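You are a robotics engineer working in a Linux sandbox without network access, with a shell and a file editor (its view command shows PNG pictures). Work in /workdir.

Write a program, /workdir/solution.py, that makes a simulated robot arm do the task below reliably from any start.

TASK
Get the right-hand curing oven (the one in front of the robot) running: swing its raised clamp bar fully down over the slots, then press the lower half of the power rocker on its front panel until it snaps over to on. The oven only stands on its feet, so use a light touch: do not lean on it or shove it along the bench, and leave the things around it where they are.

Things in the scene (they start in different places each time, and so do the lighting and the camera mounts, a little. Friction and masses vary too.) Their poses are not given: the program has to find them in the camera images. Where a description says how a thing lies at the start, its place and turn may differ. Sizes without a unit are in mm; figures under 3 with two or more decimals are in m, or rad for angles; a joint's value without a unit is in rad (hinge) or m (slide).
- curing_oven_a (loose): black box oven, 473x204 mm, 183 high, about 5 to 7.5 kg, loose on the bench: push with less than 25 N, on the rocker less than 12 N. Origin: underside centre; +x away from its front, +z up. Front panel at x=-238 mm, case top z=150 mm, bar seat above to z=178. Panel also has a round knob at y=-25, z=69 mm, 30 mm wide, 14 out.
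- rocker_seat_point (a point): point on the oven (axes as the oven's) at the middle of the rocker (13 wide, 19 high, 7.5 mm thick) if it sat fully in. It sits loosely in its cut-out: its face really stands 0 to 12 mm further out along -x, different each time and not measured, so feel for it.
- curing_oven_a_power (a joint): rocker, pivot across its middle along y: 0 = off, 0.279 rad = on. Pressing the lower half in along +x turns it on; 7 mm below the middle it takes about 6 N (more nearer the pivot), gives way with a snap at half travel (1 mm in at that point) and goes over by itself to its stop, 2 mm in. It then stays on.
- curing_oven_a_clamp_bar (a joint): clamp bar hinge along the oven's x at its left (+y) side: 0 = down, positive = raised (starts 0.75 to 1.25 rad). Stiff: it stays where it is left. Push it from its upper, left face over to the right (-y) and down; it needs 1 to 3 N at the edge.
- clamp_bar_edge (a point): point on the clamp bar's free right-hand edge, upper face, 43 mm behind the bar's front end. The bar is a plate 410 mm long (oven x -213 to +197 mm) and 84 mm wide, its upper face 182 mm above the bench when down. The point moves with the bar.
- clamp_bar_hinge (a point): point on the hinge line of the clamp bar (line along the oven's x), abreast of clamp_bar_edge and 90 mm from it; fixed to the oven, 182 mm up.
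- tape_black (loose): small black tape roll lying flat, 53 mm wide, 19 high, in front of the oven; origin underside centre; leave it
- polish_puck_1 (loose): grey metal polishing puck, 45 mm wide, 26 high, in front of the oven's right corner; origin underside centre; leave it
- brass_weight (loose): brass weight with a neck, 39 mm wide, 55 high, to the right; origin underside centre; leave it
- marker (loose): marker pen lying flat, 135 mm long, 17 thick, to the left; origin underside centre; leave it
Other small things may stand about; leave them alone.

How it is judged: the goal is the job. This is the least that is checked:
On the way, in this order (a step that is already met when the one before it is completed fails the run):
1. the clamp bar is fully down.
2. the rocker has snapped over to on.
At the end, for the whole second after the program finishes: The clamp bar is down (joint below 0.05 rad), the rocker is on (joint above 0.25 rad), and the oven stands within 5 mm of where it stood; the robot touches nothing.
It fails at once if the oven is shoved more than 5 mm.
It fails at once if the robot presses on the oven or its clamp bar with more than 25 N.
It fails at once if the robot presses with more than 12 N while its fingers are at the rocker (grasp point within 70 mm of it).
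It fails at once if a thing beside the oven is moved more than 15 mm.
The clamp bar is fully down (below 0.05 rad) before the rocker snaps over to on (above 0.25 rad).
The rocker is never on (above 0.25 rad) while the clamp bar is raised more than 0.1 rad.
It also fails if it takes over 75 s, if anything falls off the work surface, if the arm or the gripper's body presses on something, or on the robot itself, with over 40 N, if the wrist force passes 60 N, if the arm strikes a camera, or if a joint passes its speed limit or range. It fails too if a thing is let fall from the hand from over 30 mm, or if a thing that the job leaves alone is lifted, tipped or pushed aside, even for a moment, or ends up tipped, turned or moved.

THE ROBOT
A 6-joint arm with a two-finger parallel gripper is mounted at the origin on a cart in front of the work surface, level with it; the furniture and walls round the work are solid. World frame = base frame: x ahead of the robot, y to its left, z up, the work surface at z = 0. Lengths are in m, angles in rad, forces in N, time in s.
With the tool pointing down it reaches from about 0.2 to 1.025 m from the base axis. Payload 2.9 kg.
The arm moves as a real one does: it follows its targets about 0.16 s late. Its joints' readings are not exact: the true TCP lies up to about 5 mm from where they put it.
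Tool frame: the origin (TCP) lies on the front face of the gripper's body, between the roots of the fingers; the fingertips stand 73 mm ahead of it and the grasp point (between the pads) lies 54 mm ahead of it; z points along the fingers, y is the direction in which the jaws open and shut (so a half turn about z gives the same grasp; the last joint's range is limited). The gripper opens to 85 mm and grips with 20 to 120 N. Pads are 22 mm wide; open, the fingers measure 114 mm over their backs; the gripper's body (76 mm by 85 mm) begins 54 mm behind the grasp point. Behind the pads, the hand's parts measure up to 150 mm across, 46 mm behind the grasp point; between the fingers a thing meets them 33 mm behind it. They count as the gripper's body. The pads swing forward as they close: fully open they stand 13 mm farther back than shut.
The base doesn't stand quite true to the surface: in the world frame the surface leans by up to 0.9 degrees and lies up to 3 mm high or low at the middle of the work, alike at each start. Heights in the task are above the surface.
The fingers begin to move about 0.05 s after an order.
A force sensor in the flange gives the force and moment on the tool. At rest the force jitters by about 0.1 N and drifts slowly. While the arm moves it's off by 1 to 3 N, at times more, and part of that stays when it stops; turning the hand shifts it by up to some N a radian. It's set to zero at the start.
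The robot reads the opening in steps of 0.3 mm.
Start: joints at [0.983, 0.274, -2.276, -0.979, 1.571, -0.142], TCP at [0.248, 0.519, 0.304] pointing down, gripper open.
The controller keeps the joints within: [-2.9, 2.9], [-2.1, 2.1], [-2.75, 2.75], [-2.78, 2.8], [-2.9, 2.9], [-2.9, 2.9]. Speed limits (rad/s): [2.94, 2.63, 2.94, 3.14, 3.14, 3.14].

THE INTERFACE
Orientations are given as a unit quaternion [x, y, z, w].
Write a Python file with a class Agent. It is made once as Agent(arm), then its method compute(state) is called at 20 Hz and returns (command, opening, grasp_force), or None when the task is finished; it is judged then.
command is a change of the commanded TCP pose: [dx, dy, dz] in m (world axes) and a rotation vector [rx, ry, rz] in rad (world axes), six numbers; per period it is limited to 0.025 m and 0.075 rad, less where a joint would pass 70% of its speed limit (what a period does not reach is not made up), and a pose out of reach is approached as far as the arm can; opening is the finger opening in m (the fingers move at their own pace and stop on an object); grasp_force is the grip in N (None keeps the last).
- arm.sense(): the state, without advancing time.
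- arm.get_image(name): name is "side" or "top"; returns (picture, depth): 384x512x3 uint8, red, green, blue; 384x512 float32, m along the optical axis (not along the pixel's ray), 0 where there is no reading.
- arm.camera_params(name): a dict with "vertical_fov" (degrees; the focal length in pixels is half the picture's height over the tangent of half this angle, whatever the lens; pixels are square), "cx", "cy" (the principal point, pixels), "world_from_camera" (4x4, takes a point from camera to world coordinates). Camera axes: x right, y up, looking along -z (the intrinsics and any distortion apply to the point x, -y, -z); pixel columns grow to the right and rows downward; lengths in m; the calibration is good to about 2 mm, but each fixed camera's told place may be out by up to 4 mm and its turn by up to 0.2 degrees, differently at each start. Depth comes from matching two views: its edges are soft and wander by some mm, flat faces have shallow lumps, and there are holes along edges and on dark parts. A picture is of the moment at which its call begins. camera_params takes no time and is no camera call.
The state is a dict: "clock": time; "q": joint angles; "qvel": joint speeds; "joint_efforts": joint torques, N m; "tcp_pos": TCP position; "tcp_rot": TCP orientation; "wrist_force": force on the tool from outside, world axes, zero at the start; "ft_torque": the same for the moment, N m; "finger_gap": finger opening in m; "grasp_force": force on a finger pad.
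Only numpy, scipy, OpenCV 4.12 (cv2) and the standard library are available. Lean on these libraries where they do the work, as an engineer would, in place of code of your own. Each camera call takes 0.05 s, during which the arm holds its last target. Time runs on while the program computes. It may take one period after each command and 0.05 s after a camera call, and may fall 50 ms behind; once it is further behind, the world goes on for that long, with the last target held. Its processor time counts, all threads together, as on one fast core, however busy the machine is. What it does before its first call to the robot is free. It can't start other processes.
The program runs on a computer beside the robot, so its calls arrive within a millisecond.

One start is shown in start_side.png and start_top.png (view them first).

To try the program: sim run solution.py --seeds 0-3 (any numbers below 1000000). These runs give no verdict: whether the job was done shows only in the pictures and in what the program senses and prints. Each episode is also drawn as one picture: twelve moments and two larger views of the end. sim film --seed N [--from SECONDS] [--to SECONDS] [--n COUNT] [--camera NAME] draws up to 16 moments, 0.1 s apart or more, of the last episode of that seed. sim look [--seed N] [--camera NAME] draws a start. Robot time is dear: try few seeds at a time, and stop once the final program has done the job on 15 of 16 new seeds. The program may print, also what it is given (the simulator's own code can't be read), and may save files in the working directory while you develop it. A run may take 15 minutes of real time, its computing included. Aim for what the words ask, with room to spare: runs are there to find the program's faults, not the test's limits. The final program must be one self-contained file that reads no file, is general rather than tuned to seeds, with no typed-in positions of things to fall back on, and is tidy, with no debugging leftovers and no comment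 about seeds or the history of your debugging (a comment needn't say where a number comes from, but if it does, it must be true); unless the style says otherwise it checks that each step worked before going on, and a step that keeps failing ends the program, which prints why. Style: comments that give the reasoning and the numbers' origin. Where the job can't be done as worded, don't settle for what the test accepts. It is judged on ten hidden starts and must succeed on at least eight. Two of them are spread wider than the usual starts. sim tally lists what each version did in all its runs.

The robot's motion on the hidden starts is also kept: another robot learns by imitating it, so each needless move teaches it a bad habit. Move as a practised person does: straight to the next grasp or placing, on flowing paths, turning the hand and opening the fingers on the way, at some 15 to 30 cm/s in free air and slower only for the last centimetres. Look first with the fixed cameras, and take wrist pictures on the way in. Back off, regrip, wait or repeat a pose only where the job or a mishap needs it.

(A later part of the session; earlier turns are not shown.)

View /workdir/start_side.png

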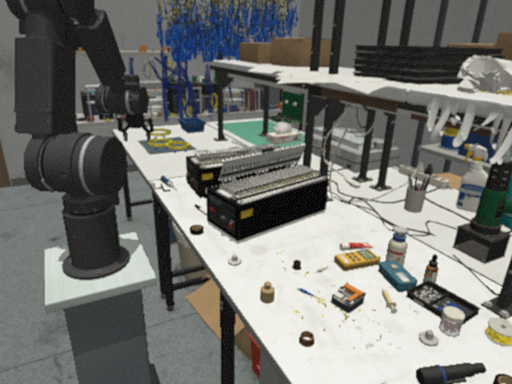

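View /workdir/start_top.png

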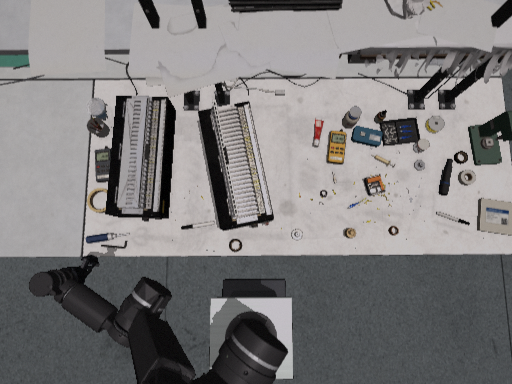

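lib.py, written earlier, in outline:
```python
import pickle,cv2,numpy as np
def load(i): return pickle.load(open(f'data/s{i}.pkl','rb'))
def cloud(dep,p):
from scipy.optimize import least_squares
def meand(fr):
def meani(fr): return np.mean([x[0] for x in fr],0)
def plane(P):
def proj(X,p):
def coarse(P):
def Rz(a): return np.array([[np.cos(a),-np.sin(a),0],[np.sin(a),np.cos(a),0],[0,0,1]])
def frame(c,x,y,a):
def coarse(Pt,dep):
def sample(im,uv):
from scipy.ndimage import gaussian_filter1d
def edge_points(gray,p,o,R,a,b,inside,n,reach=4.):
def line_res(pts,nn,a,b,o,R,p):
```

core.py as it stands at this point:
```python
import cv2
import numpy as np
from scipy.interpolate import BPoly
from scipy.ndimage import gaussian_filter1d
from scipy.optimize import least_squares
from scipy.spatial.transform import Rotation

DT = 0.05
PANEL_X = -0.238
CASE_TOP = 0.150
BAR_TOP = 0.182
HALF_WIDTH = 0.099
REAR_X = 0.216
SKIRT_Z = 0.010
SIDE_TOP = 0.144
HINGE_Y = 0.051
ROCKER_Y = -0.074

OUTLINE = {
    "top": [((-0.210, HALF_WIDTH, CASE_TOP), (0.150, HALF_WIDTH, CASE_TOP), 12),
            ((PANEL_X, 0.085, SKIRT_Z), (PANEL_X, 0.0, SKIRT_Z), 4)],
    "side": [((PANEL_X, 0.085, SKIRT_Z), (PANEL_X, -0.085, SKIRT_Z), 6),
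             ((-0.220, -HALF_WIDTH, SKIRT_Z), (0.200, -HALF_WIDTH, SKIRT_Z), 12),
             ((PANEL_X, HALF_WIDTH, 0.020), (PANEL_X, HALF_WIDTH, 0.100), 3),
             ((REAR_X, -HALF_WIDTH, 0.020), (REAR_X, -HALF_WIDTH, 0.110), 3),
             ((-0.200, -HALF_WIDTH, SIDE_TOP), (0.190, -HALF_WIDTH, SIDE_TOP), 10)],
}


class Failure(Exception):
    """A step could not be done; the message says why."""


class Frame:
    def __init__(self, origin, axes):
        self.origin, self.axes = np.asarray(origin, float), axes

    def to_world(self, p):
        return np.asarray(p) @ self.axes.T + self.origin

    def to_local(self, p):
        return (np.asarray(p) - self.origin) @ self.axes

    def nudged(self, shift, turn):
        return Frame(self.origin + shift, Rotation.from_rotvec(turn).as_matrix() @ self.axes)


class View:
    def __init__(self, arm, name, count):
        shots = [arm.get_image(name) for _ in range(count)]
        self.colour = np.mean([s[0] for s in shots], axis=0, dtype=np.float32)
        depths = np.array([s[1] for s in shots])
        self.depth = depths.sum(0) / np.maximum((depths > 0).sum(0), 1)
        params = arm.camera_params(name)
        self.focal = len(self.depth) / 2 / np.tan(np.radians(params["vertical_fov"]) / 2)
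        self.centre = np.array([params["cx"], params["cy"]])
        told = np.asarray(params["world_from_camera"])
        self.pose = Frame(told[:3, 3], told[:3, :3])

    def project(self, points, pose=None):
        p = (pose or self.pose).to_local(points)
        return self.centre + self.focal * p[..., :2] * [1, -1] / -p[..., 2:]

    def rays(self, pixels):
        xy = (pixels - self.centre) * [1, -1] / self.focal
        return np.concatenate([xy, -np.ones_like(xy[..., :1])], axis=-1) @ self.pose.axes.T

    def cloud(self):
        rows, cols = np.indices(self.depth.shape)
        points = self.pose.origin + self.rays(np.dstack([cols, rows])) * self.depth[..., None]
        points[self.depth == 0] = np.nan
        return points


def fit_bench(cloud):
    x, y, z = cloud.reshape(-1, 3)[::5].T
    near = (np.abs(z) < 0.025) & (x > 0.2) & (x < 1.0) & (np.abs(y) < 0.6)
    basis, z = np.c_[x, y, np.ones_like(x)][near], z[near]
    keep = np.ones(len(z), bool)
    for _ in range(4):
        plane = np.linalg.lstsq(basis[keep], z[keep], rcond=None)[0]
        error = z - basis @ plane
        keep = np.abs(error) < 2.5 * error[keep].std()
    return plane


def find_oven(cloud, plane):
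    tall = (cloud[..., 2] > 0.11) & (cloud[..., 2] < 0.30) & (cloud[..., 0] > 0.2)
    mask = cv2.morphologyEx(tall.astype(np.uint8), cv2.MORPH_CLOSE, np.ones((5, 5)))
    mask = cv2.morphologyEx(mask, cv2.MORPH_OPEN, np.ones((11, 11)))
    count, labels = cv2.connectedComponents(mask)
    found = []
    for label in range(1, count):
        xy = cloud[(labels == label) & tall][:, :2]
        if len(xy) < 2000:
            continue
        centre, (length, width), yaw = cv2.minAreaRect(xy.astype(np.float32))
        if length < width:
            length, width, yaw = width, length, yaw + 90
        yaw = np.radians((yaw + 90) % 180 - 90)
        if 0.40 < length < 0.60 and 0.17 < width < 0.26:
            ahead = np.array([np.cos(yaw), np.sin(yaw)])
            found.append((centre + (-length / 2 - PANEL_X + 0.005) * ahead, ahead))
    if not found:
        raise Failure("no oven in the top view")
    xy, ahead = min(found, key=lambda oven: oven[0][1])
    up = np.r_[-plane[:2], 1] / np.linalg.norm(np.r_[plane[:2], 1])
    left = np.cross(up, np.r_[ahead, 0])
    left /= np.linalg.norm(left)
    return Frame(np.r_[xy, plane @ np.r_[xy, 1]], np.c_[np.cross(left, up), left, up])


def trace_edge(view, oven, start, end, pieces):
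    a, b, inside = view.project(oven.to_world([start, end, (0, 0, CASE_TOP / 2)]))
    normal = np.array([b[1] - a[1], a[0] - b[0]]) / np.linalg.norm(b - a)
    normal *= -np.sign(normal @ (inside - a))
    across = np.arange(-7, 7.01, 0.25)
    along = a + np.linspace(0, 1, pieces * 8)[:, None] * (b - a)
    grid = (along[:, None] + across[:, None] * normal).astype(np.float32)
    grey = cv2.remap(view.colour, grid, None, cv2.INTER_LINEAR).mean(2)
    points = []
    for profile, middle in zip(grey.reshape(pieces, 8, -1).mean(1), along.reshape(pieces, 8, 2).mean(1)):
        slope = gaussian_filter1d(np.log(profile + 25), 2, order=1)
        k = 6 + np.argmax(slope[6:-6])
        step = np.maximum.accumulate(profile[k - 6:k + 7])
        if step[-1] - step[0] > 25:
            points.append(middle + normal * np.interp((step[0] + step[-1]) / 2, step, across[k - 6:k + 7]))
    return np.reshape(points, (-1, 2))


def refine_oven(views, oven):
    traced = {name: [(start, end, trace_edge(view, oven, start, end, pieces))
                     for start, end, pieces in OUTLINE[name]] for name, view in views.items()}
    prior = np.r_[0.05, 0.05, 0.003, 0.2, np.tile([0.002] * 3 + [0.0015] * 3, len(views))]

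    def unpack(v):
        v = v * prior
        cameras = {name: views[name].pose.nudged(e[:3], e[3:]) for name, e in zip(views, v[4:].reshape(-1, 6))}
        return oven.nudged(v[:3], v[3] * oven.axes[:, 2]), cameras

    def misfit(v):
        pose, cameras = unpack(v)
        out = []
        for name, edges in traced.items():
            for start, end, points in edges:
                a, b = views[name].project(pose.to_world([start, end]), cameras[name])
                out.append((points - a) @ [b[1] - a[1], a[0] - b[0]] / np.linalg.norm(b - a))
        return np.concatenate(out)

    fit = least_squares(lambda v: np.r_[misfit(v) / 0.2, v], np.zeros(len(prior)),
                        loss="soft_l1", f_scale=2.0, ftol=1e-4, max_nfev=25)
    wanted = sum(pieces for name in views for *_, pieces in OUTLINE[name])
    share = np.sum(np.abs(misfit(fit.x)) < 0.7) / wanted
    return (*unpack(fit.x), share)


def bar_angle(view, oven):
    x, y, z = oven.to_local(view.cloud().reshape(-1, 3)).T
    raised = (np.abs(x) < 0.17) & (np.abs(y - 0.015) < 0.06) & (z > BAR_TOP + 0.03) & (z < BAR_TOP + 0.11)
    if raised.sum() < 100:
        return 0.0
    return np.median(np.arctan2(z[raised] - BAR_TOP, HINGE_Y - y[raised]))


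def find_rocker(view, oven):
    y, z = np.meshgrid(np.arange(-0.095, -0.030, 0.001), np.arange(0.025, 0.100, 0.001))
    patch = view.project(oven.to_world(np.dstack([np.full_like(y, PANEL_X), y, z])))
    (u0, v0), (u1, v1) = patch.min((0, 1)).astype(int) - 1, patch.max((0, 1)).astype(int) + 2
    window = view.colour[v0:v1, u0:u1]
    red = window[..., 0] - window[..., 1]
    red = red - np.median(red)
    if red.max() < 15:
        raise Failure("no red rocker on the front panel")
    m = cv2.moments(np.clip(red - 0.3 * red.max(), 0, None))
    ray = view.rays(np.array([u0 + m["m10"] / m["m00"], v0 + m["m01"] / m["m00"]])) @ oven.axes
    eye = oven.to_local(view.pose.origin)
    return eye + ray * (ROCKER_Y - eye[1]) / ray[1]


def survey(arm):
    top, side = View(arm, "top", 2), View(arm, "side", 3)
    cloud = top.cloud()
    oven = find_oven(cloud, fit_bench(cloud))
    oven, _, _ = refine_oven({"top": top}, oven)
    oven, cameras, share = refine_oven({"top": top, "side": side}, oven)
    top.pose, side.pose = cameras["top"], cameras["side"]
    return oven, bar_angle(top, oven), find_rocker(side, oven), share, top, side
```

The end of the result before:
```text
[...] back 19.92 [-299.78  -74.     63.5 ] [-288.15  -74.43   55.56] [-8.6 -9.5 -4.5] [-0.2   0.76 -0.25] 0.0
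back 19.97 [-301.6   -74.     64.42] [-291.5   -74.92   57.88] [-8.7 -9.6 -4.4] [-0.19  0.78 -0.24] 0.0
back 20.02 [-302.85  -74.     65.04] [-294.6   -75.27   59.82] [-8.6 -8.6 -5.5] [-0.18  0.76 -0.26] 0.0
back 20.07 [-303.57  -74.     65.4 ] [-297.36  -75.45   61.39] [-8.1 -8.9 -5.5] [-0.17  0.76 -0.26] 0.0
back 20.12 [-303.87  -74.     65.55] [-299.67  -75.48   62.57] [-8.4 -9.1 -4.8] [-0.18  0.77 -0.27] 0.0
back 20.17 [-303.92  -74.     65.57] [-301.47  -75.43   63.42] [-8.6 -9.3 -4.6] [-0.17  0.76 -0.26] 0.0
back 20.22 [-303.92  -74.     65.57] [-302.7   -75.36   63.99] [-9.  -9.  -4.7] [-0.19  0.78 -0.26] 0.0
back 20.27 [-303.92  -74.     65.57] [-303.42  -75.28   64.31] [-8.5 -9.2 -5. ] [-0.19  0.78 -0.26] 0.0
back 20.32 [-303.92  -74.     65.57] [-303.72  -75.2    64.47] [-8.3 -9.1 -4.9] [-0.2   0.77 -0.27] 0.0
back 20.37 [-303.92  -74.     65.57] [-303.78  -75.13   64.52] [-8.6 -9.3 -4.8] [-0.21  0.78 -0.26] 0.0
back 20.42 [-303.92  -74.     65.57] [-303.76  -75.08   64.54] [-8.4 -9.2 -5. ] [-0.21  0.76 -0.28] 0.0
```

```bash
cd /workdir; cat > w.py <<'E'
import pickle,sys,numpy as np,cv2
from lib import proj
rows=[]
for f in sys.argv[1:]:
  d=pickle.load(open(f'data/r_{f}.pkl','rb'));o,R=d['oven'];T=[]
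  for k,(st,ims) in d['ims'].items():
    im=np.mean([x[0] for x in ims['side']],0)[...,::-1];im=(255*(im/255)**.6).astype(np.uint8)
    u,v=proj(R@[-.25,-.05,.12]+o,d['p']['side']).astype(int)
    T.append(cv2.resize(im[v-50:v+40,u-40:u+35],None,fx=6,fy=6,interpolation=cv2.INTER_CUBIC))
  rows.append(np.hstack(T))
cv2.imwrite('a.png',np.vstack(rows))
E
python3 w.py 689
```

View /workdir/a.png

View /workdir/pics/film_10_0.png

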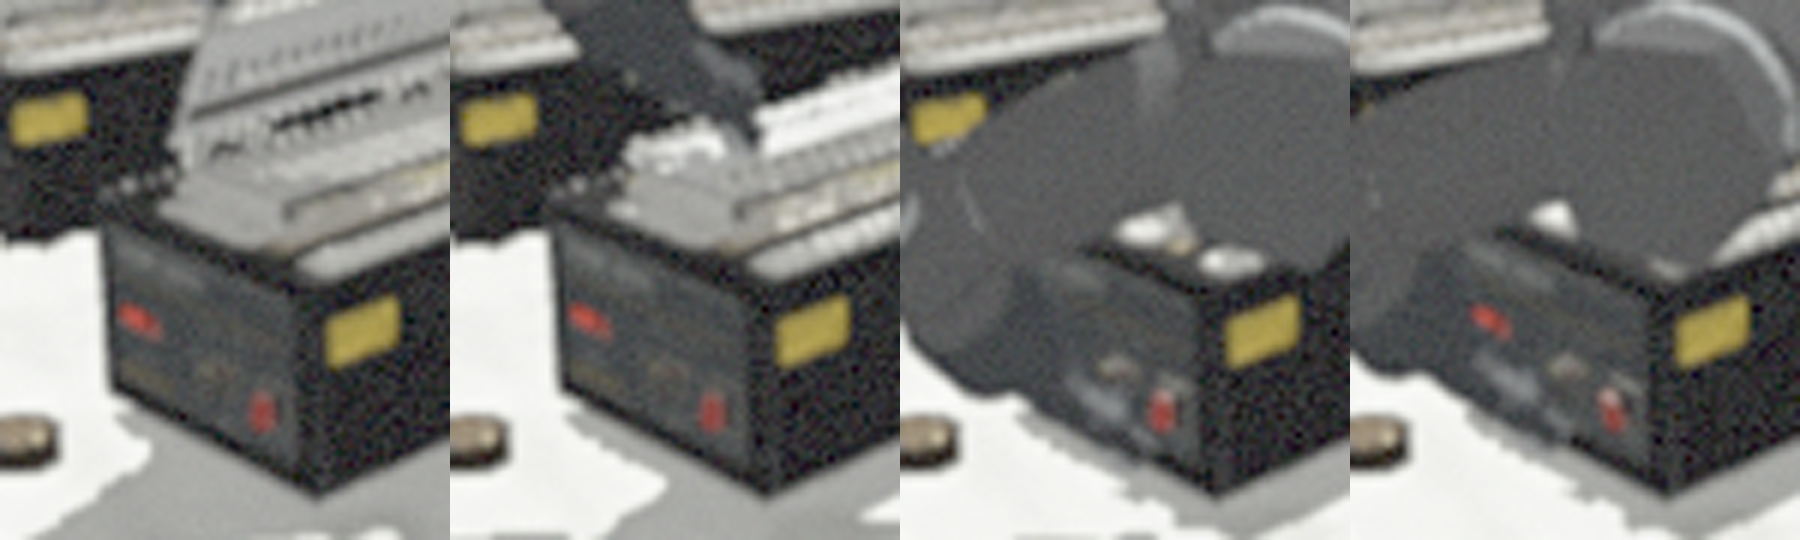

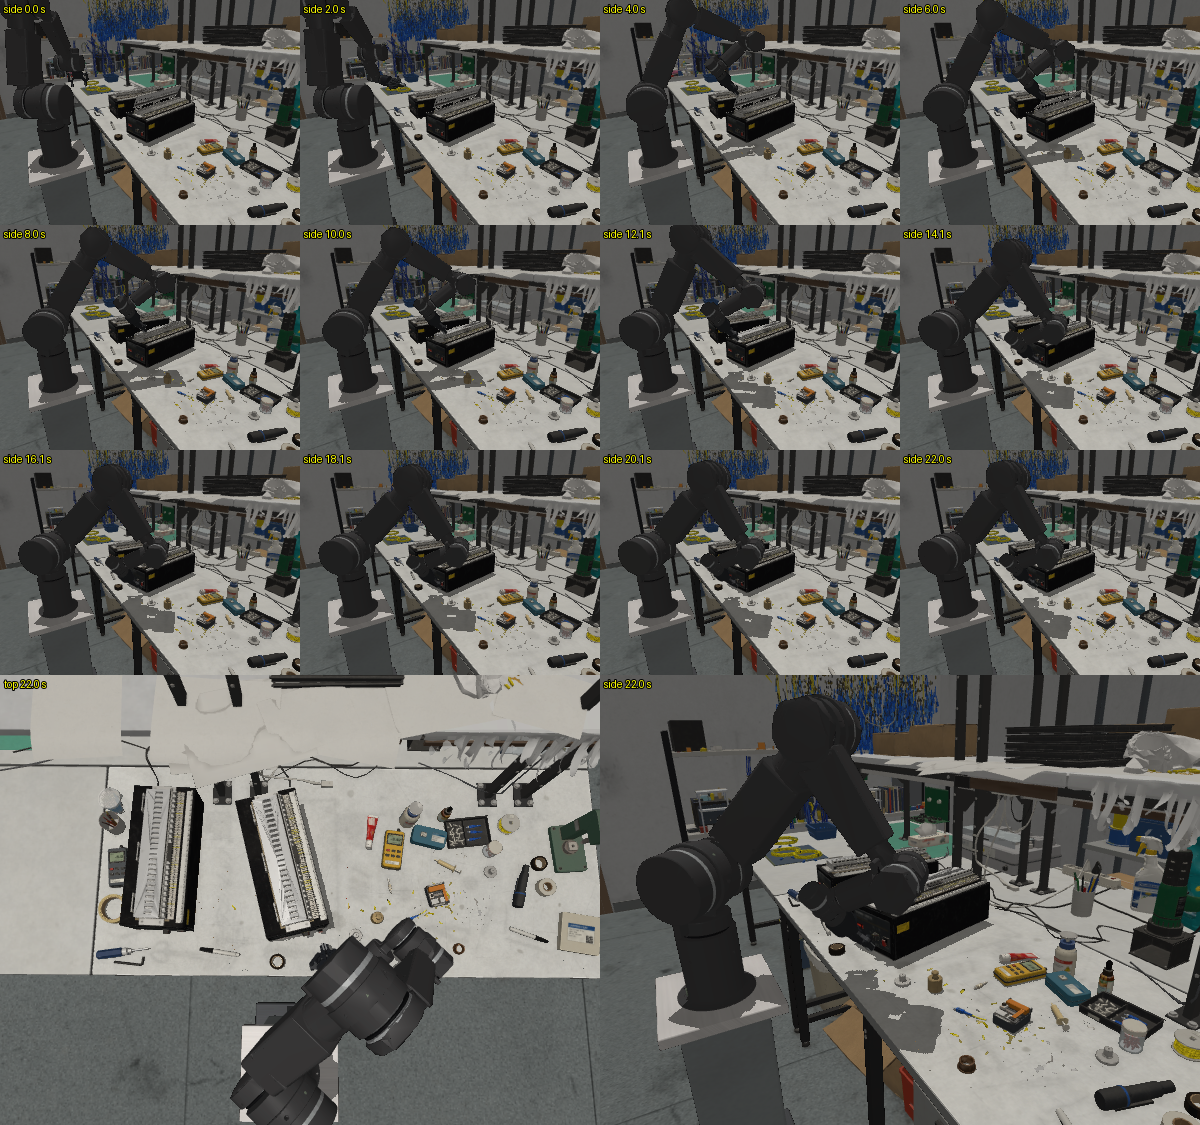

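```bash
cd /workdir; cat > solution.py <<'E'
"""Start the right-hand curing oven: push its clamp bar down, then press its power rocker.

1. Both fixed cameras find the oven's outline, the bar's angle and the red rocker.
2. The nearly shut fingers sweep the bar down round its hinge until it is felt to seat.
3. The seated bar is a height gauge: it cancels the cameras' and the arm's error in height,
   which alone could exceed the 5 mm of rocker on which a light press works.
4. The fingertips feel forward for the rocker, press until it gives way, and withdraw.

Units are m, rad, N and s. Places are in the oven's frame unless said otherwise.
"""
from collections import deque

import cv2
import numpy as np
from scipy.interpolate import BPoly
from scipy.ndimage import gaussian_filter1d
from scipy.optimize import least_squares
from scipy.spatial.transform import Rotation

DT = 0.05

# The oven, from the task's description.
PANEL_X = -0.238
CASE_TOP = 0.150
BAR_TOP = 0.182
# The oven, measured in the cameras' pictures of several starts.
HALF_WIDTH = 0.099
REAR_X = 0.216
SKIRT_Z, SIDE_TOP = 0.010, 0.144    # lower and upper edge of the black side wall
HINGE_Y = 0.051
ROCKER_Y = -0.074

# Edges where the black case stands against something bright: (start, end, pieces to trace).
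OUTLINE = {
    "top": [((-0.210, HALF_WIDTH, CASE_TOP), (0.150, HALF_WIDTH, CASE_TOP), 12),
            ((PANEL_X, 0.085, SKIRT_Z), (PANEL_X, 0.0, SKIRT_Z), 4)],
    "side": [((PANEL_X, 0.085, SKIRT_Z), (PANEL_X, -0.085, SKIRT_Z), 6),
             ((-0.220, -HALF_WIDTH, SKIRT_Z), (0.200, -HALF_WIDTH, SKIRT_Z), 12),
             ((PANEL_X, HALF_WIDTH, 0.020), (PANEL_X, HALF_WIDTH, 0.100), 3),
             ((REAR_X, -HALF_WIDTH, 0.020), (REAR_X, -HALF_WIDTH, 0.110), 3),
             ((-0.200, -HALF_WIDTH, SIDE_TOP), (0.190, -HALF_WIDTH, SIDE_TOP), 10)],
}

# The arm's links, fitted to its own joint and TCP readings during a move in free air.
SHOULDER_Z, UPPER_ARM, FOREARM = 0.32153, 0.45804, 0.36668
WRIST_LINK, WRIST_SIDE, WRIST_TO_TCP = 0.24066, 0.08152, 0.15430
MOUNT = Rotation.from_matrix([[0, -1, 0], [0, 0, -1], [1, 0, 0]])   # tool on wrist link, q5 = q6 = 0
TCP_TO_TIP = np.array([0, 0, 0.073])
WRIST_TO_TIP = TCP_TO_TIP + [0, 0, WRIST_TO_TCP]

# One attitude of the hand serves for bar and rocker, so that height errors and the force
# sensor's offset carry over. Leaning 40 degrees keeps the gripper's body over 20 mm from the
# panel and some 75 mm above the bench, clear of the things that lie there.
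LEAN = np.radians(40)
HAND = Rotation.from_euler("Y", np.pi - LEAN)
# From the middle of the fingertips to the two edges of their 22 mm wide end.
FRONT_EDGE = 0.011 * np.array([np.cos(LEAN), 0, np.sin(LEAN)])
LOW_EDGE = -FRONT_EDGE
# A slit far narrower than the 13 mm rocker widens the tip and keeps the pads off each other.
OPENING, GRIP = 0.003, 40.0
TIP_HALF_WIDTH = 0.009

AIR_SPEED, SWEEP_SPEED, ACCELERATION = 0.22, 0.07, 0.4
TURN_SPEED, JOINT_SPEED = 1.3, 1.5  # under the controller's 1.5 rad/s and 70% of 2.63 rad/s
# Measured: the arm's lag turns 4 mm/s into about 13 N on the seated bar (25 N allowed),
# and against the panel the hand gives 7 N/mm, which makes about 8 N (12 N allowed).
FEEL_SPEED = 0.004
FEEL_RANGE = 0.009                  # covers 5 mm of arm error and 4 mm of camera error


class Failure(Exception):
    """A step could not be done; the message says why."""


class Frame:
    """An origin and three axes (columns), given in the world."""

    def __init__(self, origin, axes):
        self.origin, self.axes = np.asarray(origin, float), axes

    def to_world(self, points):
        return np.asarray(points) @ self.axes.T + self.origin

    def to_local(self, points):
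        return (np.asarray(points) - self.origin) @ self.axes

    def nudged(self, shift, turn):
        return Frame(self.origin + shift, Rotation.from_rotvec(turn).as_matrix() @ self.axes)


# ---------------------------------------------------------------- seeing

class View:
    """The mean of a few pictures from one camera, with that camera's geometry."""

    def __init__(self, arm, name, count):
        shots = [arm.get_image(name) for _ in range(count)]
        self.colour = np.mean([colour for colour, _ in shots], axis=0, dtype=np.float32)
        depths = np.array([depth for _, depth in shots])
        self.depth = depths.sum(0) / np.maximum((depths > 0).sum(0), 1)
        params = arm.camera_params(name)
        self.focal = len(self.depth) / 2 / np.tan(np.radians(params["vertical_fov"]) / 2)
        self.centre = np.array([params["cx"], params["cy"]])
        told = np.asarray(params["world_from_camera"])
        self.pose = Frame(told[:3, 3], told[:3, :3])

    def project(self, points, pose=None):
        local = (pose or self.pose).to_local(points)
        return self.centre + self.focal * local[..., :2] * [1, -1] / -local[..., 2:]

    def rays(self, pixels):
        xy = (pixels - self.centre) * [1, -1] / self.focal
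        return np.concatenate([xy, -np.ones_like(xy[..., :1])], axis=-1) @ self.pose.axes.T

    def cloud(self):
        """The world point of each pixel; NaN where depth has a hole."""
        rows, cols = np.indices(self.depth.shape)
        points = self.pose.origin + self.rays(np.dstack([cols, rows])) * self.depth[..., None]
        points[self.depth == 0] = np.nan
        return points


def fit_bench(cloud):
    """The bench as z = a x + b y + c in the world, with the clutter on it weeded out."""
    x, y, z = cloud.reshape(-1, 3)[::5].T
    near = (np.abs(z) < 0.025) & (x > 0.2) & (x < 1.0) & (np.abs(y) < 0.6)
    basis, z = np.c_[x, y, np.ones_like(x)][near], z[near]
    keep = np.ones(len(z), bool)
    for _ in range(4):
        plane = np.linalg.lstsq(basis[keep], z[keep], rcond=None)[0]
        error = z - basis @ plane
        keep = np.abs(error) < 2.5 * error[keep].std()
    return plane


def find_oven(cloud):
    """A rough frame for the rightmost oven-sized block in the top camera's heights."""
    tall = (cloud[..., 2] > 0.11) & (cloud[..., 2] < 0.30) & (cloud[..., 0] > 0.2)
    # Closing fills holes in the depth; opening cuts off cables and posts behind the oven.
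    mask = cv2.morphologyEx(tall.astype(np.uint8), cv2.MORPH_CLOSE, np.ones((5, 5)))
    mask = cv2.morphologyEx(mask, cv2.MORPH_OPEN, np.ones((11, 11)))
    count, labels = cv2.connectedComponents(mask)
    found = []
    for label in range(1, count):
        xy = cloud[(labels == label) & tall][:, :2]
        if len(xy) < 2000:          # an oven covers about 7000 pixels
            continue
        centre, (length, width), yaw = cv2.minAreaRect(xy.astype(np.float32))
        if length < width:
            length, width, yaw = width, length, yaw + 90
        yaw = np.radians((yaw + 90) % 180 - 90)
        if 0.40 < length < 0.60 and 0.17 < width < 0.26:
            # Count from the front end, since the rear may be hidden or joined to a post.
            # The knob and the soft depth edge put that end about 5 mm ahead of the panel.
            ahead = np.array([np.cos(yaw), np.sin(yaw)])
            found.append((centre + (0.005 - length / 2 - PANEL_X) * ahead, ahead))
    if not found:
        raise Failure("no oven in the top view")
    xy, ahead = min(found, key=lambda oven: oven[0][1])
    plane = fit_bench(cloud)
    up = np.r_[-plane[:2], 1] / np.linalg.norm(np.r_[plane[:2], 1])
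    left = np.cross(up, np.r_[ahead, 0])
    left /= np.linalg.norm(left)
    return Frame(np.r_[xy, plane @ np.r_[xy, 1]], np.c_[np.cross(left, up), left, up])


def trace_edge(view, oven, start, end, pieces):
    """Sub-pixel places where the dark case ends, within 5 pixels of an expected edge."""
    a, b, inside = view.project(oven.to_world([start, end, (0, 0, CASE_TOP / 2)]))
    outward = np.array([b[1] - a[1], a[0] - b[0]]) / np.linalg.norm(b - a)
    outward *= -np.sign(outward @ (inside - a))
    across = np.arange(-7, 7.01, 0.25)
    along = np.linspace(a, b, pieces * 8)
    grid = (along[:, None] + across[:, None] * outward).astype(np.float32)
    grey = cv2.remap(view.colour, grid, None, cv2.INTER_LINEAR).mean(2)
    profiles, middles = grey.reshape(pieces, 8, -1).mean(1), along.reshape(pieces, 8, 2).mean(1)
    points = []
    for profile, middle in zip(profiles, middles):
        # On a log scale the step from case to shadow outweighs that from shadow to bench.
        k = 6 + np.argmax(gaussian_filter1d(np.log(profile + 25), 2, order=1)[6:-6])
        step = np.maximum.accumulate(profile[k - 6:k + 7])
        if step[-1] - step[0] > 25:
            halfway = np.interp((step[0] + step[-1]) / 2, step, across[k - 6:k + 7])
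            points.append(middle + halfway * outward)
    return np.reshape(points, (-1, 2))


def refine_oven(views, oven):
    """Fit the oven to its traced outline, letting each camera's told pose give a little.

    Returns the oven, the corrected camera poses and the share of the outline that fits.
    """
    traced = [(name, start, end, trace_edge(view, oven, start, end, pieces))
              for name, view in views.items() for start, end, pieces in OUTLINE[name]]
    # Expected errors: the oven's x, y, z and yaw, then each camera's place and turn
    # (about half of the stated worst cases, 4 mm and 0.2 degrees).
    spread = np.r_[0.05, 0.05, 0.003, 0.2, np.tile([0.002] * 3 + [0.0015] * 3, len(views))]

    def unpack(v):
        v = v * spread
        cameras = {name: views[name].pose.nudged(error[:3], error[3:])
                   for name, error in zip(views, v[4:].reshape(-1, 6))}
        return oven.nudged(v[:3], v[3] * oven.axes[:, 2]), cameras

    def misfit(v):
        pose, cameras = unpack(v)
        pixels = []
        for name, start, end, points in traced:
            a, b = views[name].project(pose.to_world([start, end]), cameras[name])
            pixels.append((points - a) @ [b[1] - a[1], a[0] - b[0]] / np.linalg.norm(b - a))
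        return np.concatenate(pixels)

    # A traced point is good to about 0.2 pixel; the robust loss discounts false ones.
    fit = least_squares(lambda v: np.r_[misfit(v) / 0.2, v], np.zeros(len(spread)),
                        loss="soft_l1", f_scale=2.0, ftol=1e-4, max_nfev=25)
    wanted = sum(pieces for name in views for *_, pieces in OUTLINE[name])
    return *unpack(fit.x), np.sum(np.abs(misfit(fit.x)) < 0.7) / wanted


def bar_angle(top, oven):
    """The bar's angle, from the points standing above its seat; 0 if there are none.

    Only the rear half is used, which the hand never covers.
    """
    x, y, z = oven.to_local(top.cloud().reshape(-1, 3)).T
    reach, rise = HINGE_Y - y, z - BAR_TOP
    raised = (x > -0.02) & (x < 0.17) & (reach > -0.02) & (rise > 0.025) & (np.hypot(reach, rise) < 0.1)
    return np.median(np.arctan2(rise[raised], reach[raised])) if raised.sum() > 80 else 0.0


def find_rocker(side, oven):
    """The rocker's middle: where the ray to its red patch crosses the plane y = ROCKER_Y."""
    # The panel's right part only: there is a red display on its left.
    corners = [(PANEL_X, y, z) for y in (-0.095, -0.030) for z in (0.025, 0.100)]
    pixels = side.project(oven.to_world(corners)).astype(int)
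    (u0, v0), (u1, v1) = pixels.min(0) - 1, pixels.max(0) + 2
    red = side.colour[v0:v1, u0:u1, 0] - side.colour[v0:v1, u0:u1, 1]
    red -= np.median(red)
    if red.max() < 15:
        raise Failure("no red rocker on the front panel")
    m = cv2.moments(np.clip(red - 0.3 * red.max(), 0, None))
    ray = side.rays(np.array([u0 + m["m10"] / m["m00"], v0 + m["m01"] / m["m00"]])) @ oven.axes
    eye = oven.to_local(side.pose.origin)
    return eye + ray * (ROCKER_Y - eye[1]) / ray[1]


def survey(arm):
    """The oven's frame, the bar's angle and the rocker's middle."""
    top, side = View(arm, "top", 2), View(arm, "side", 3)
    oven, _, _ = refine_oven({"top": top}, find_oven(top.cloud()))
    oven, cameras, share = refine_oven({"top": top, "side": side}, oven)
    if share < 0.6:
        raise Failure(f"only {share:.0%} of the oven's outline was found")
    top.pose, side.pose = cameras["top"], cameras["side"]
    return oven, bar_angle(top, oven), find_rocker(side, oven)


# ---------------------------------------------------------------- planning
#
# With the wrist as it starts (q5 > 0), a hand leaning forward at the panel needs the elbow
# folded beyond its limit. With the wrist turned over (q5 < 0) every joint has room. So the
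# first move turns it over, and is planned in the wrist's own angles (pitch of the wrist link,
# q5, q6), which stay smooth through the singularity at q5 = 0.

def turned_over_wrist(tip, hand):
    """The wrist's angles, with q5 < 0, for a fingertip place and attitude in the world."""
    centre = tip - hand.apply(WRIST_TO_TIP)
    base = np.arctan2(centre[1], centre[0]) - np.arcsin(WRIST_SIDE / np.hypot(*centre[:2]))
    a, b, c = (Rotation.from_euler("Z", -base) * hand * MOUNT.inv()).as_euler("YZY")
    return np.array([a + np.pi, -b, -c % (2 * np.pi) - np.pi])


def postures(tips, wrists):
    """Joint angles and the hand's attitudes for fingertip places (world) and wrist angles."""
    pitch, q5, q6 = wrists.T
    hands = Rotation.from_euler("YZ", wrists[:, :2]) * MOUNT * Rotation.from_euler("Z", wrists[:, 2:])
    tool = hands.apply(WRIST_TO_TIP)
    aside = WRIST_SIDE + tool[:, 1]
    ahead = np.sqrt(tips[:, 0] ** 2 + tips[:, 1] ** 2 - aside ** 2)
    q1 = np.arctan2(tips[:, 1], tips[:, 0]) - np.arctan2(aside, ahead)
    r = ahead - tool[:, 0] - WRIST_LINK * np.sin(pitch)
    h = tips[:, 2] - tool[:, 2] - WRIST_LINK * np.cos(pitch) - SHOULDER_Z
    bend = np.arccos((r * r + h * h - UPPER_ARM ** 2 - FOREARM ** 2) / (2 * UPPER_ARM * FOREARM))
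    q2 = np.arctan2(r, h) - np.arctan2(FOREARM * np.sin(bend), UPPER_ARM + FOREARM * np.cos(bend))
    joints = np.c_[q1, q2, -bend, pitch - q2 - bend, q5, q6]
    return joints, Rotation.from_euler("Z", q1[:, None]) * hands


def curve(*controls):
    """Close-set points on the Bezier curve with these control points."""
    return BPoly(np.array(controls)[:, None], [0, 1])(np.linspace(0, 1, 120))


def on_arc(angle):
    """Where the fingertips' middle is when their low right corner is on the bar at this angle.

    The corner pushes 68 mm out on the 90 mm bar and 38 mm behind its front end. It moves with
    the bar, so it need not slide, and has room for error all round.
    """
    corner = np.array([-0.175, HINGE_Y - 0.068 * np.cos(angle), BAR_TOP + 0.068 * np.sin(angle)])
    return corner - LOW_EDGE + [0, TIP_HALF_WIDTH, 0]


def spacing(points):
    return np.linalg.norm(np.diff(points, axis=0), axis=1)


def timetable(points, speed_limit, end_speed):
    """When each point is passed, starting from rest and changing speed gently."""
    steps = spacing(points)
    speed = np.r_[0, np.broadcast_to(speed_limit, len(steps))]
    speed[-1] = end_speed
    for i, step in enumerate(steps):
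        speed[i + 1] = min(speed[i + 1], np.sqrt(speed[i] ** 2 + 2 * ACCELERATION * step))
    for i, step in reversed(list(enumerate(steps))):
        speed[i] = min(speed[i], np.sqrt(speed[i + 1] ** 2 + 2 * ACCELERATION * step))
    return np.r_[0, np.cumsum(2 * steps / (speed[1:] + speed[:-1]))]


def sample(times, rows, first=DT):
    """The rows, one for each control period."""
    ticks = np.arange(first, times[-1] + DT, DT)
    return np.column_stack([np.interp(ticks, times, column) for column in rows.T])


# ---------------------------------------------------------------- doing

class Agent:
    """Each step of the job is a generator that yields one command a period."""

    def __init__(self, arm):
        self.arm = arm
        self.job = self.run()
        self.state = self.oven = self.hand = None
        self.targets = deque(maxlen=5)      # recent (fingertip place, attitude in the world)

    def compute(self, state):
        self.state = state
        try:
            return next(self.job), OPENING, GRIP
        except StopIteration:
            print("Done: the clamp bar is down and the rocker has snapped on.")
        except Failure as reason:
            print(f"Stopped: {reason}.")
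        return None

    def run(self):
        self.oven, angle, rocker = survey(self.arm)
        if angle < 0.4:
            raise Failure("the clamp bar is not seen raised")
        self.hand = Rotation.from_matrix(self.oven.axes) * HAND
        self.targets.extend([(self.tip, self.attitude)] * self.targets.maxlen)
        height_error = yield from self.lower_bar(angle)
        yield from self.switch_on(rocker + [0, 0, height_error])

    # What the robot senses, in the oven's frame.

    @property
    def attitude(self):
        return Rotation.from_quat(self.state["tcp_rot"])

    @property
    def tip(self):
        return self.oven.to_local(self.state["tcp_pos"] + self.attitude.apply(TCP_TO_TIP))

    @property
    def force(self):
        return self.state["wrist_force"] @ self.oven.axes

    @property
    def target(self):
        return self.targets[-1][0]

    # Moving.

    def step_to(self, tip, hand=None, trim=False):
        """The command that moves the fingertips' target on to this place.

        Commands are increments, so sag and any step that the controller cut short would stay.
        Trimming works them off by comparing the pose with the targets of 0.17 s ago (the arm's
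        lag). That holds only while moving gently and not pressing on anything.
        """
        hand = self.hand if hand is None else hand
        last_tip, last_hand = self.targets[-1]
        shift, turn = tip - last_tip, (hand * last_hand.inv()).as_rotvec()
        if trim:
            (newer, due_hand), (older, _) = self.targets[-3], self.targets[-4]
            shift = shift + 0.12 * (0.4 * newer + 0.6 * older - self.tip)
            turn = turn + 0.12 * (due_hand * self.attitude.inv()).as_rotvec()
        self.targets.append((np.array(tip), hand))
        swing = (Rotation.from_rotvec(turn) * last_hand).apply(TCP_TO_TIP) - last_hand.apply(TCP_TO_TIP)
        return np.r_[self.oven.axes @ shift - swing, turn]

    def follow(self, tips, hands=None, force_limit=12.0):
        """Run along a sampled path; on meeting something solid, back out and give up."""
        # The sensor's offset shifts as the hand turns, so only a quick rise in force counts.
        forces = deque([self.force], maxlen=8)
        for k, tip in enumerate(tips):
            if np.linalg.norm(self.force - forces[0]) > force_limit:
                for j in range(k - 1, max(k - 10, -1), -1):
                    yield self.step_to(tips[j], None if hands is None else hands[j])
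                raise Failure("the hand met an obstacle")
            forces.append(self.force)
            (old_tip, old_hand), (new_tip, new_hand) = self.targets[0], self.targets[-1]
            gentle = (np.linalg.norm(new_tip - old_tip) < 0.016      # 8 cm/s
                      and (new_hand * old_hand.inv()).magnitude() < 0.01)
            yield self.step_to(tip, None if hands is None else hands[k], trim=gentle)

    def glide(self, *controls, end_speed=0.0):
        """Move along a curve from the present target, keeping the hand's attitude."""
        points = curve(self.target, *controls)
        yield from self.follow(sample(timetable(points, AIR_SPEED, end_speed), points))

    def feel(self, direction, distance, threshold):
        """Creep on until something pushes back; return the force read before, or None."""
        forces = deque(maxlen=12)
        for k in range(round(distance / (FEEL_SPEED * DT))):
            forces.append(self.force)
            # The sensor drifts, so the last 0.6 s is the zero. For the first 0.3 s the arm
            # is still braking and the reading is off by up to some N.
            zero = np.median(forces, axis=0)
            if (zero - self.force) @ direction > (threshold if k >= 6 else 4.0):
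                return zero
            yield self.step_to(self.target + direction * FEEL_SPEED * DT, trim=k < 12)
        return None

    # The clamp bar.

    def sweep(self, angle, turn_wrist):
        """In one move come in from the left, meet the bar and swing it nearly down."""
        # Join the arc 0.3 rad (20 mm) before the bar, whose angle is known to about 0.1 rad.
        first, last = angle + 0.3, np.arcsin(FEEL_RANGE / 0.068)
        arc = np.array([on_arc(a) for a in np.linspace(first, last, 100)])
        lead_in = arc[0] + 0.08 * np.array([0, np.sin(first), np.cos(first)]) + [0, 0, 0.015]
        flight = curve(self.target, (self.target + lead_in) / 2 + [0, 0, 0.06], lead_in, arc[0])
        points = np.vstack([flight[:-1], arc])
        limit = np.where(np.arange(1, len(points)) < len(flight) - 1, AIR_SPEED, SWEEP_SPEED)
        if not turn_wrist:
            yield from self.follow(sample(timetable(points, limit, FEEL_SPEED), points))
            return

        # The wrist turns evenly along the flight and eases off over its last quarter.
        q = self.state["q"]
        start = np.array([q[1] - q[2] + q[3], q[4], q[5]])
        ends = np.array([turned_over_wrist(p, self.hand) for p in self.oven.to_world(arc)])
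        steps = spacing(flight)
        turned = np.r_[0, np.cumsum(steps * np.minimum(1, 4 * (1 - np.cumsum(steps) / steps.sum())))]
        wrists = np.vstack([start + np.outer(turned[:-1] / turned[-1], ends[0] - start), ends])
        joints, hands = postures(self.oven.to_world(points), wrists)
        if not np.all(np.abs(joints) < [2.85, 2.05, 2.7, 2.75, 2.85, 2.85]):
            raise Failure("the clamp bar is out of the arm's reach")
        least_time = np.maximum((hands[1:] * hands[:-1].inv()).magnitude() / TURN_SPEED,
                                np.abs(np.diff(joints, axis=0)).max(1) / JOINT_SPEED)
        times = timetable(points, np.minimum(limit, spacing(points) / least_time), FEEL_SPEED)
        # Cross q5 = 0 midway between two commands, so that none asks for the singular pose.
        crossing = times[np.argmin(np.abs(wrists[:, 1]))]
        rows = sample(times, np.c_[points, wrists], (crossing + DT / 2) % DT)
        _, hands = postures(self.oven.to_world(rows[:, :3]), rows[:, 3:])
        yield from self.follow(rows[:, :3], hands)

    def lower_bar(self, angle):
        """Seat the bar; return how much higher than expected the arm found it."""
        for attempt in range(2):
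            yield from self.sweep(angle, turn_wrist=attempt == 0)
            # The hinge's friction is steady; only the seat makes the force jump.
            seated = (yield from self.feel(np.array([0, 0, -1]), 2.3 * FEEL_RANGE, 3.0)) is not None
            height_error = (self.tip + LOW_EDGE)[2] - BAR_TOP
            yield self.step_to(self.target + [0, 0, 0.002])     # unload at once
            angle = bar_angle(View(self.arm, "top", 1), self.oven)
            if seated and angle == 0:
                return height_error
        raise Failure("the clamp bar would not go down")

    # The rocker.

    def press(self):
        """Feel for the rocker and push it in; return whether it was felt to snap over."""
        zero = yield from self.feel(np.array([1, 0, 0]), 3 * FEEL_RANGE, 1.2)
        if zero is None:
            return False
        # The pads grip the face, which lies 3.75 mm before the pivot and so sinks as it goes
        # in (3.75 in 9 at the lower edge). Going with it keeps the force from building up.
        direction = np.array([1, 0, -0.42])
        touched_x, peak, snapped = self.tip[0], 0.0, False
        for _ in range(round(4.0 / DT)):
            load = zero - self.force
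            total, depth = np.linalg.norm(load), self.tip[0] - touched_x
            peak = max(peak, load[0])
            snapped = snapped or (peak > 2.5 and load[0] < 0.35 * peak)
            if snapped and (depth > 0.0022 or load[0] > 0.6 * peak):
                return True         # through its 2 mm of travel, or up against its stop
            if total > 9.0 or depth > 0.006:
                break
            # Slow down as the force grows, so that the arm's lag cannot carry it past 12 N.
            speed = min(0.0025, 0.0003 * (10.0 - total))
            yield self.step_to(self.target + direction * speed * DT)
        return snapped

    def switch_on(self, rocker):
        # The face is about 2 mm before the middle of the red patch; aim 7 mm below the pivot.
        ready = rocker + [-0.002 - FEEL_RANGE, 0, -0.007] - FRONT_EDGE
        # Up off the bar, out over the case's front edge, down in front of the panel and in.
        above = self.target[2] + 0.035
        yield from self.glide(self.target + [-0.01, 0, 0.03], [ready[0] - 0.02, ready[1], above],
                              [ready[0] - 0.03, ready[1], above - 0.03], ready + [-0.015, 0, 0.02],
                              ready + [-0.012, 0, 0], ready, end_speed=FEEL_SPEED)
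        # Should it not give: lower (too near the pivot), higher, then to either side.
        others = [(0, 0, -0.0035), (0, 0, 0.0035), (0, -0.009, 0), (0, 0.009, 0)]
        while not (snapped := (yield from self.press())) and others:
            again = ready + others.pop(0)
            yield from self.glide(self.target + [-0.015, 0, 0], again + [-0.008, 0, 0], again,
                                  end_speed=FEEL_SPEED)
        yield from self.glide(self.target + [-0.015, 0, 0.003], self.target + [-0.035, 0, 0.03])
        for _ in range(4):          # the arm's lag: let it arrive
            yield np.zeros(6)
        if not snapped:
            raise Failure("the rocker did not snap over within the allowed force")
E
cat > logtail.py <<'E'

import pickle,sys
Base=Agent
class Agent(Base):
    def __init__(s,arm):
        super().__init__(arm);s.log=[];s.ims={};s.info={}
        g=arm.get_image;s.shots=[]
        class P:
            def get_image(_,n):
                r=g(n);s.shots.append((n,r));return r
            def camera_params(_,n): return arm.camera_params(n)
        s.real=arm;s.arm=P()
    def tagname(s):
        g=s.job;n=[]
        while g is not None and g.gi_frame is not None: n.append(g.gi_code.co_name);g=g.gi_yieldfrom
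        return '/'.join(n[1:])
    def save(s):
        pickle.dump(dict(log=s.log,shots=s.shots,info=s.info,oven=(s.oven.origin,s.oven.axes),p={n:s.real.camera_params(n) for n in('top','side')}),open('data/r_%d_%d.pkl'%tuple(np.round(s.oven.origin[:2]*1e3)),'wb'))
    def lower_bar(s,a):
        s.info['angle']=a;h=yield from super().lower_bar(a);s.info['h']=h;return h
    def switch_on(s,r):
        s.info['rocker']=r;yield from super().switch_on(r)
    def compute(s,st):
        r=super().compute(st)
        if s.oven is None or not s.targets: return r
        s.log.append((s.tagname(),st,s.target.copy(),s.tip,s.force))
        if r is None:
            for _ in range(3): s.arm.get_image('side')
            s.arm.get_image('top')
            s.save();print('r_%d_%d'%tuple(np.round(s.oven.origin[:2]*1e3)),'yaw %.2f'%np.arctan2(s.oven.axes[1,0],s.oven.axes[0,0]),{k:np.round(v,4) for k,v in s.info.items()})
        return r
E
cat > probetail.py <<'E'
Logged=Agent
class Agent(Logged):
    def press(s):
        home=s.target.copy();r=s.info['rocker'];x0=None
        for dy,dz in [(0,0),(0,-3),(0,-6),(0,-9),(0,3),(0,8),(0,13),(0,17),(0,20),(0,23),(-9,0),(-12,0),(-15,0),(-18,0),(9,0),(12,0),(15,0),(18,0)]:
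            if x0 is not None:
                p=home+[0,dy/1e3,dz/1e3];p[0]=x0-.003
                yield from s.glide([x0-.005,*s.target[1:]],p-[.002,0,0],p)
                for _ in range(8): yield s.step_to(p,trim=True)
            F=[];hit=False
            for k in range(160 if x0 is None else 50):
                F.append(s.force);z=np.median(F[-12:],axis=0)
                if k>5 and np.linalg.norm(s.force-z)>.9: hit=True;break
                yield s.step_to(s.target+[.0025*DT if x0 is None or k<35 else .003*DT,0,0]+np.array([.00005,0,0])*(k>35))
            print(dy,dz,hit,((s.tip+FRONT_EDGE-r)*1e3).round(1),(s.force-z).round(1))
            yield s.step_to(s.target-[.001,0,0])
            if x0 is None: x0=s.tip[0]
            if s.state['clock']>68: break
        return True
E
sed -i 's/k in range(160 if x0 is None else 50)/k in range(160 if x0 is None else 65)/' probetail.py
cat solution.py logtail.py > dev.py; cat dev.py probetail.py > probe.py; sim run probe.py --seeds 4
```

```text
seed 4: ran (61.91 s, 0.16 s of it while the program computed)
  peaks (forces smoothed over 0.04 s; joint_speed as a share of its limit): {'wrist_N': 10.75, 'joint_speed': 0.48}
  printed:
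    0 0 True [ 4.6 -0.5 -6.8] [-1.3  0.1  0.3]
    0 -3 True [  7.9  -0.  -10.6] [-1.7  0.  -0. ]
    0 -6 True [  9.2  -0.5 -12.1] [-1.3  0.   0. ]
    0 -9 False [ 10.8  -0.2 -16.1] [-0.2 -0.1 -0.1]
    0 3 True [ 2.5 -1.7 -0.9] [-0.9  0.7 -0.7]
    0 8 True [2.2 0.6 1.4] [ 0.   0.9 -0.4]
    0 13 True [ 2.7 -0.2  6.5] [-2.8 -1.9  2.2]
    0 17 True [ 2.7 -2.4 12.5] [-1.6 -1.1 -0.5]
    0 20 True [ 2.7  2.1 13.7] [-2.2  0.1 -2.3]
    0 23 True [ 3.1 -1.3 17.3] [-0.6 -0.1 -0.8]
    -9 0 True [  5.3 -10.2  -6.4] [-0.9  0.  -0.3]
    -12 0 False [  9.6 -11.8  -7.8] [ 0.3 -0.1 -0. ]
    -15 0 True [ 10.  -15.8  -5.5] [-1.2 -0.1 -0. ]
    -18 0 False [ 11.1 -18.4  -6.3] [ 0.1  0.1 -0.4]
    9 0 True [ 4.2  7.5 -5.6] [-1.8  0.4 -0.2]
    12 0 True [ 2.4 13.1 -7.7] [-0.4  0.8 -0.7]
    15 0 True [ 4.  15.  -5.5] [-1.2  0.4 -0.6]
    18 0 False [10.3 18.9 -7.6] [-0.1 -0.1 -0.1]
    Done: the clamp bar is down and the rocker has snapped on.
    r_697_19 yaw 0.08 {'angle': np.float64(1.2593), 'h': np.float64(-0.0049), 'rocker': array([-0.248, -0.074,  0.058])}
seed 4 drawn, picture: /workdir/pics/film_11_4.png
1 run
```

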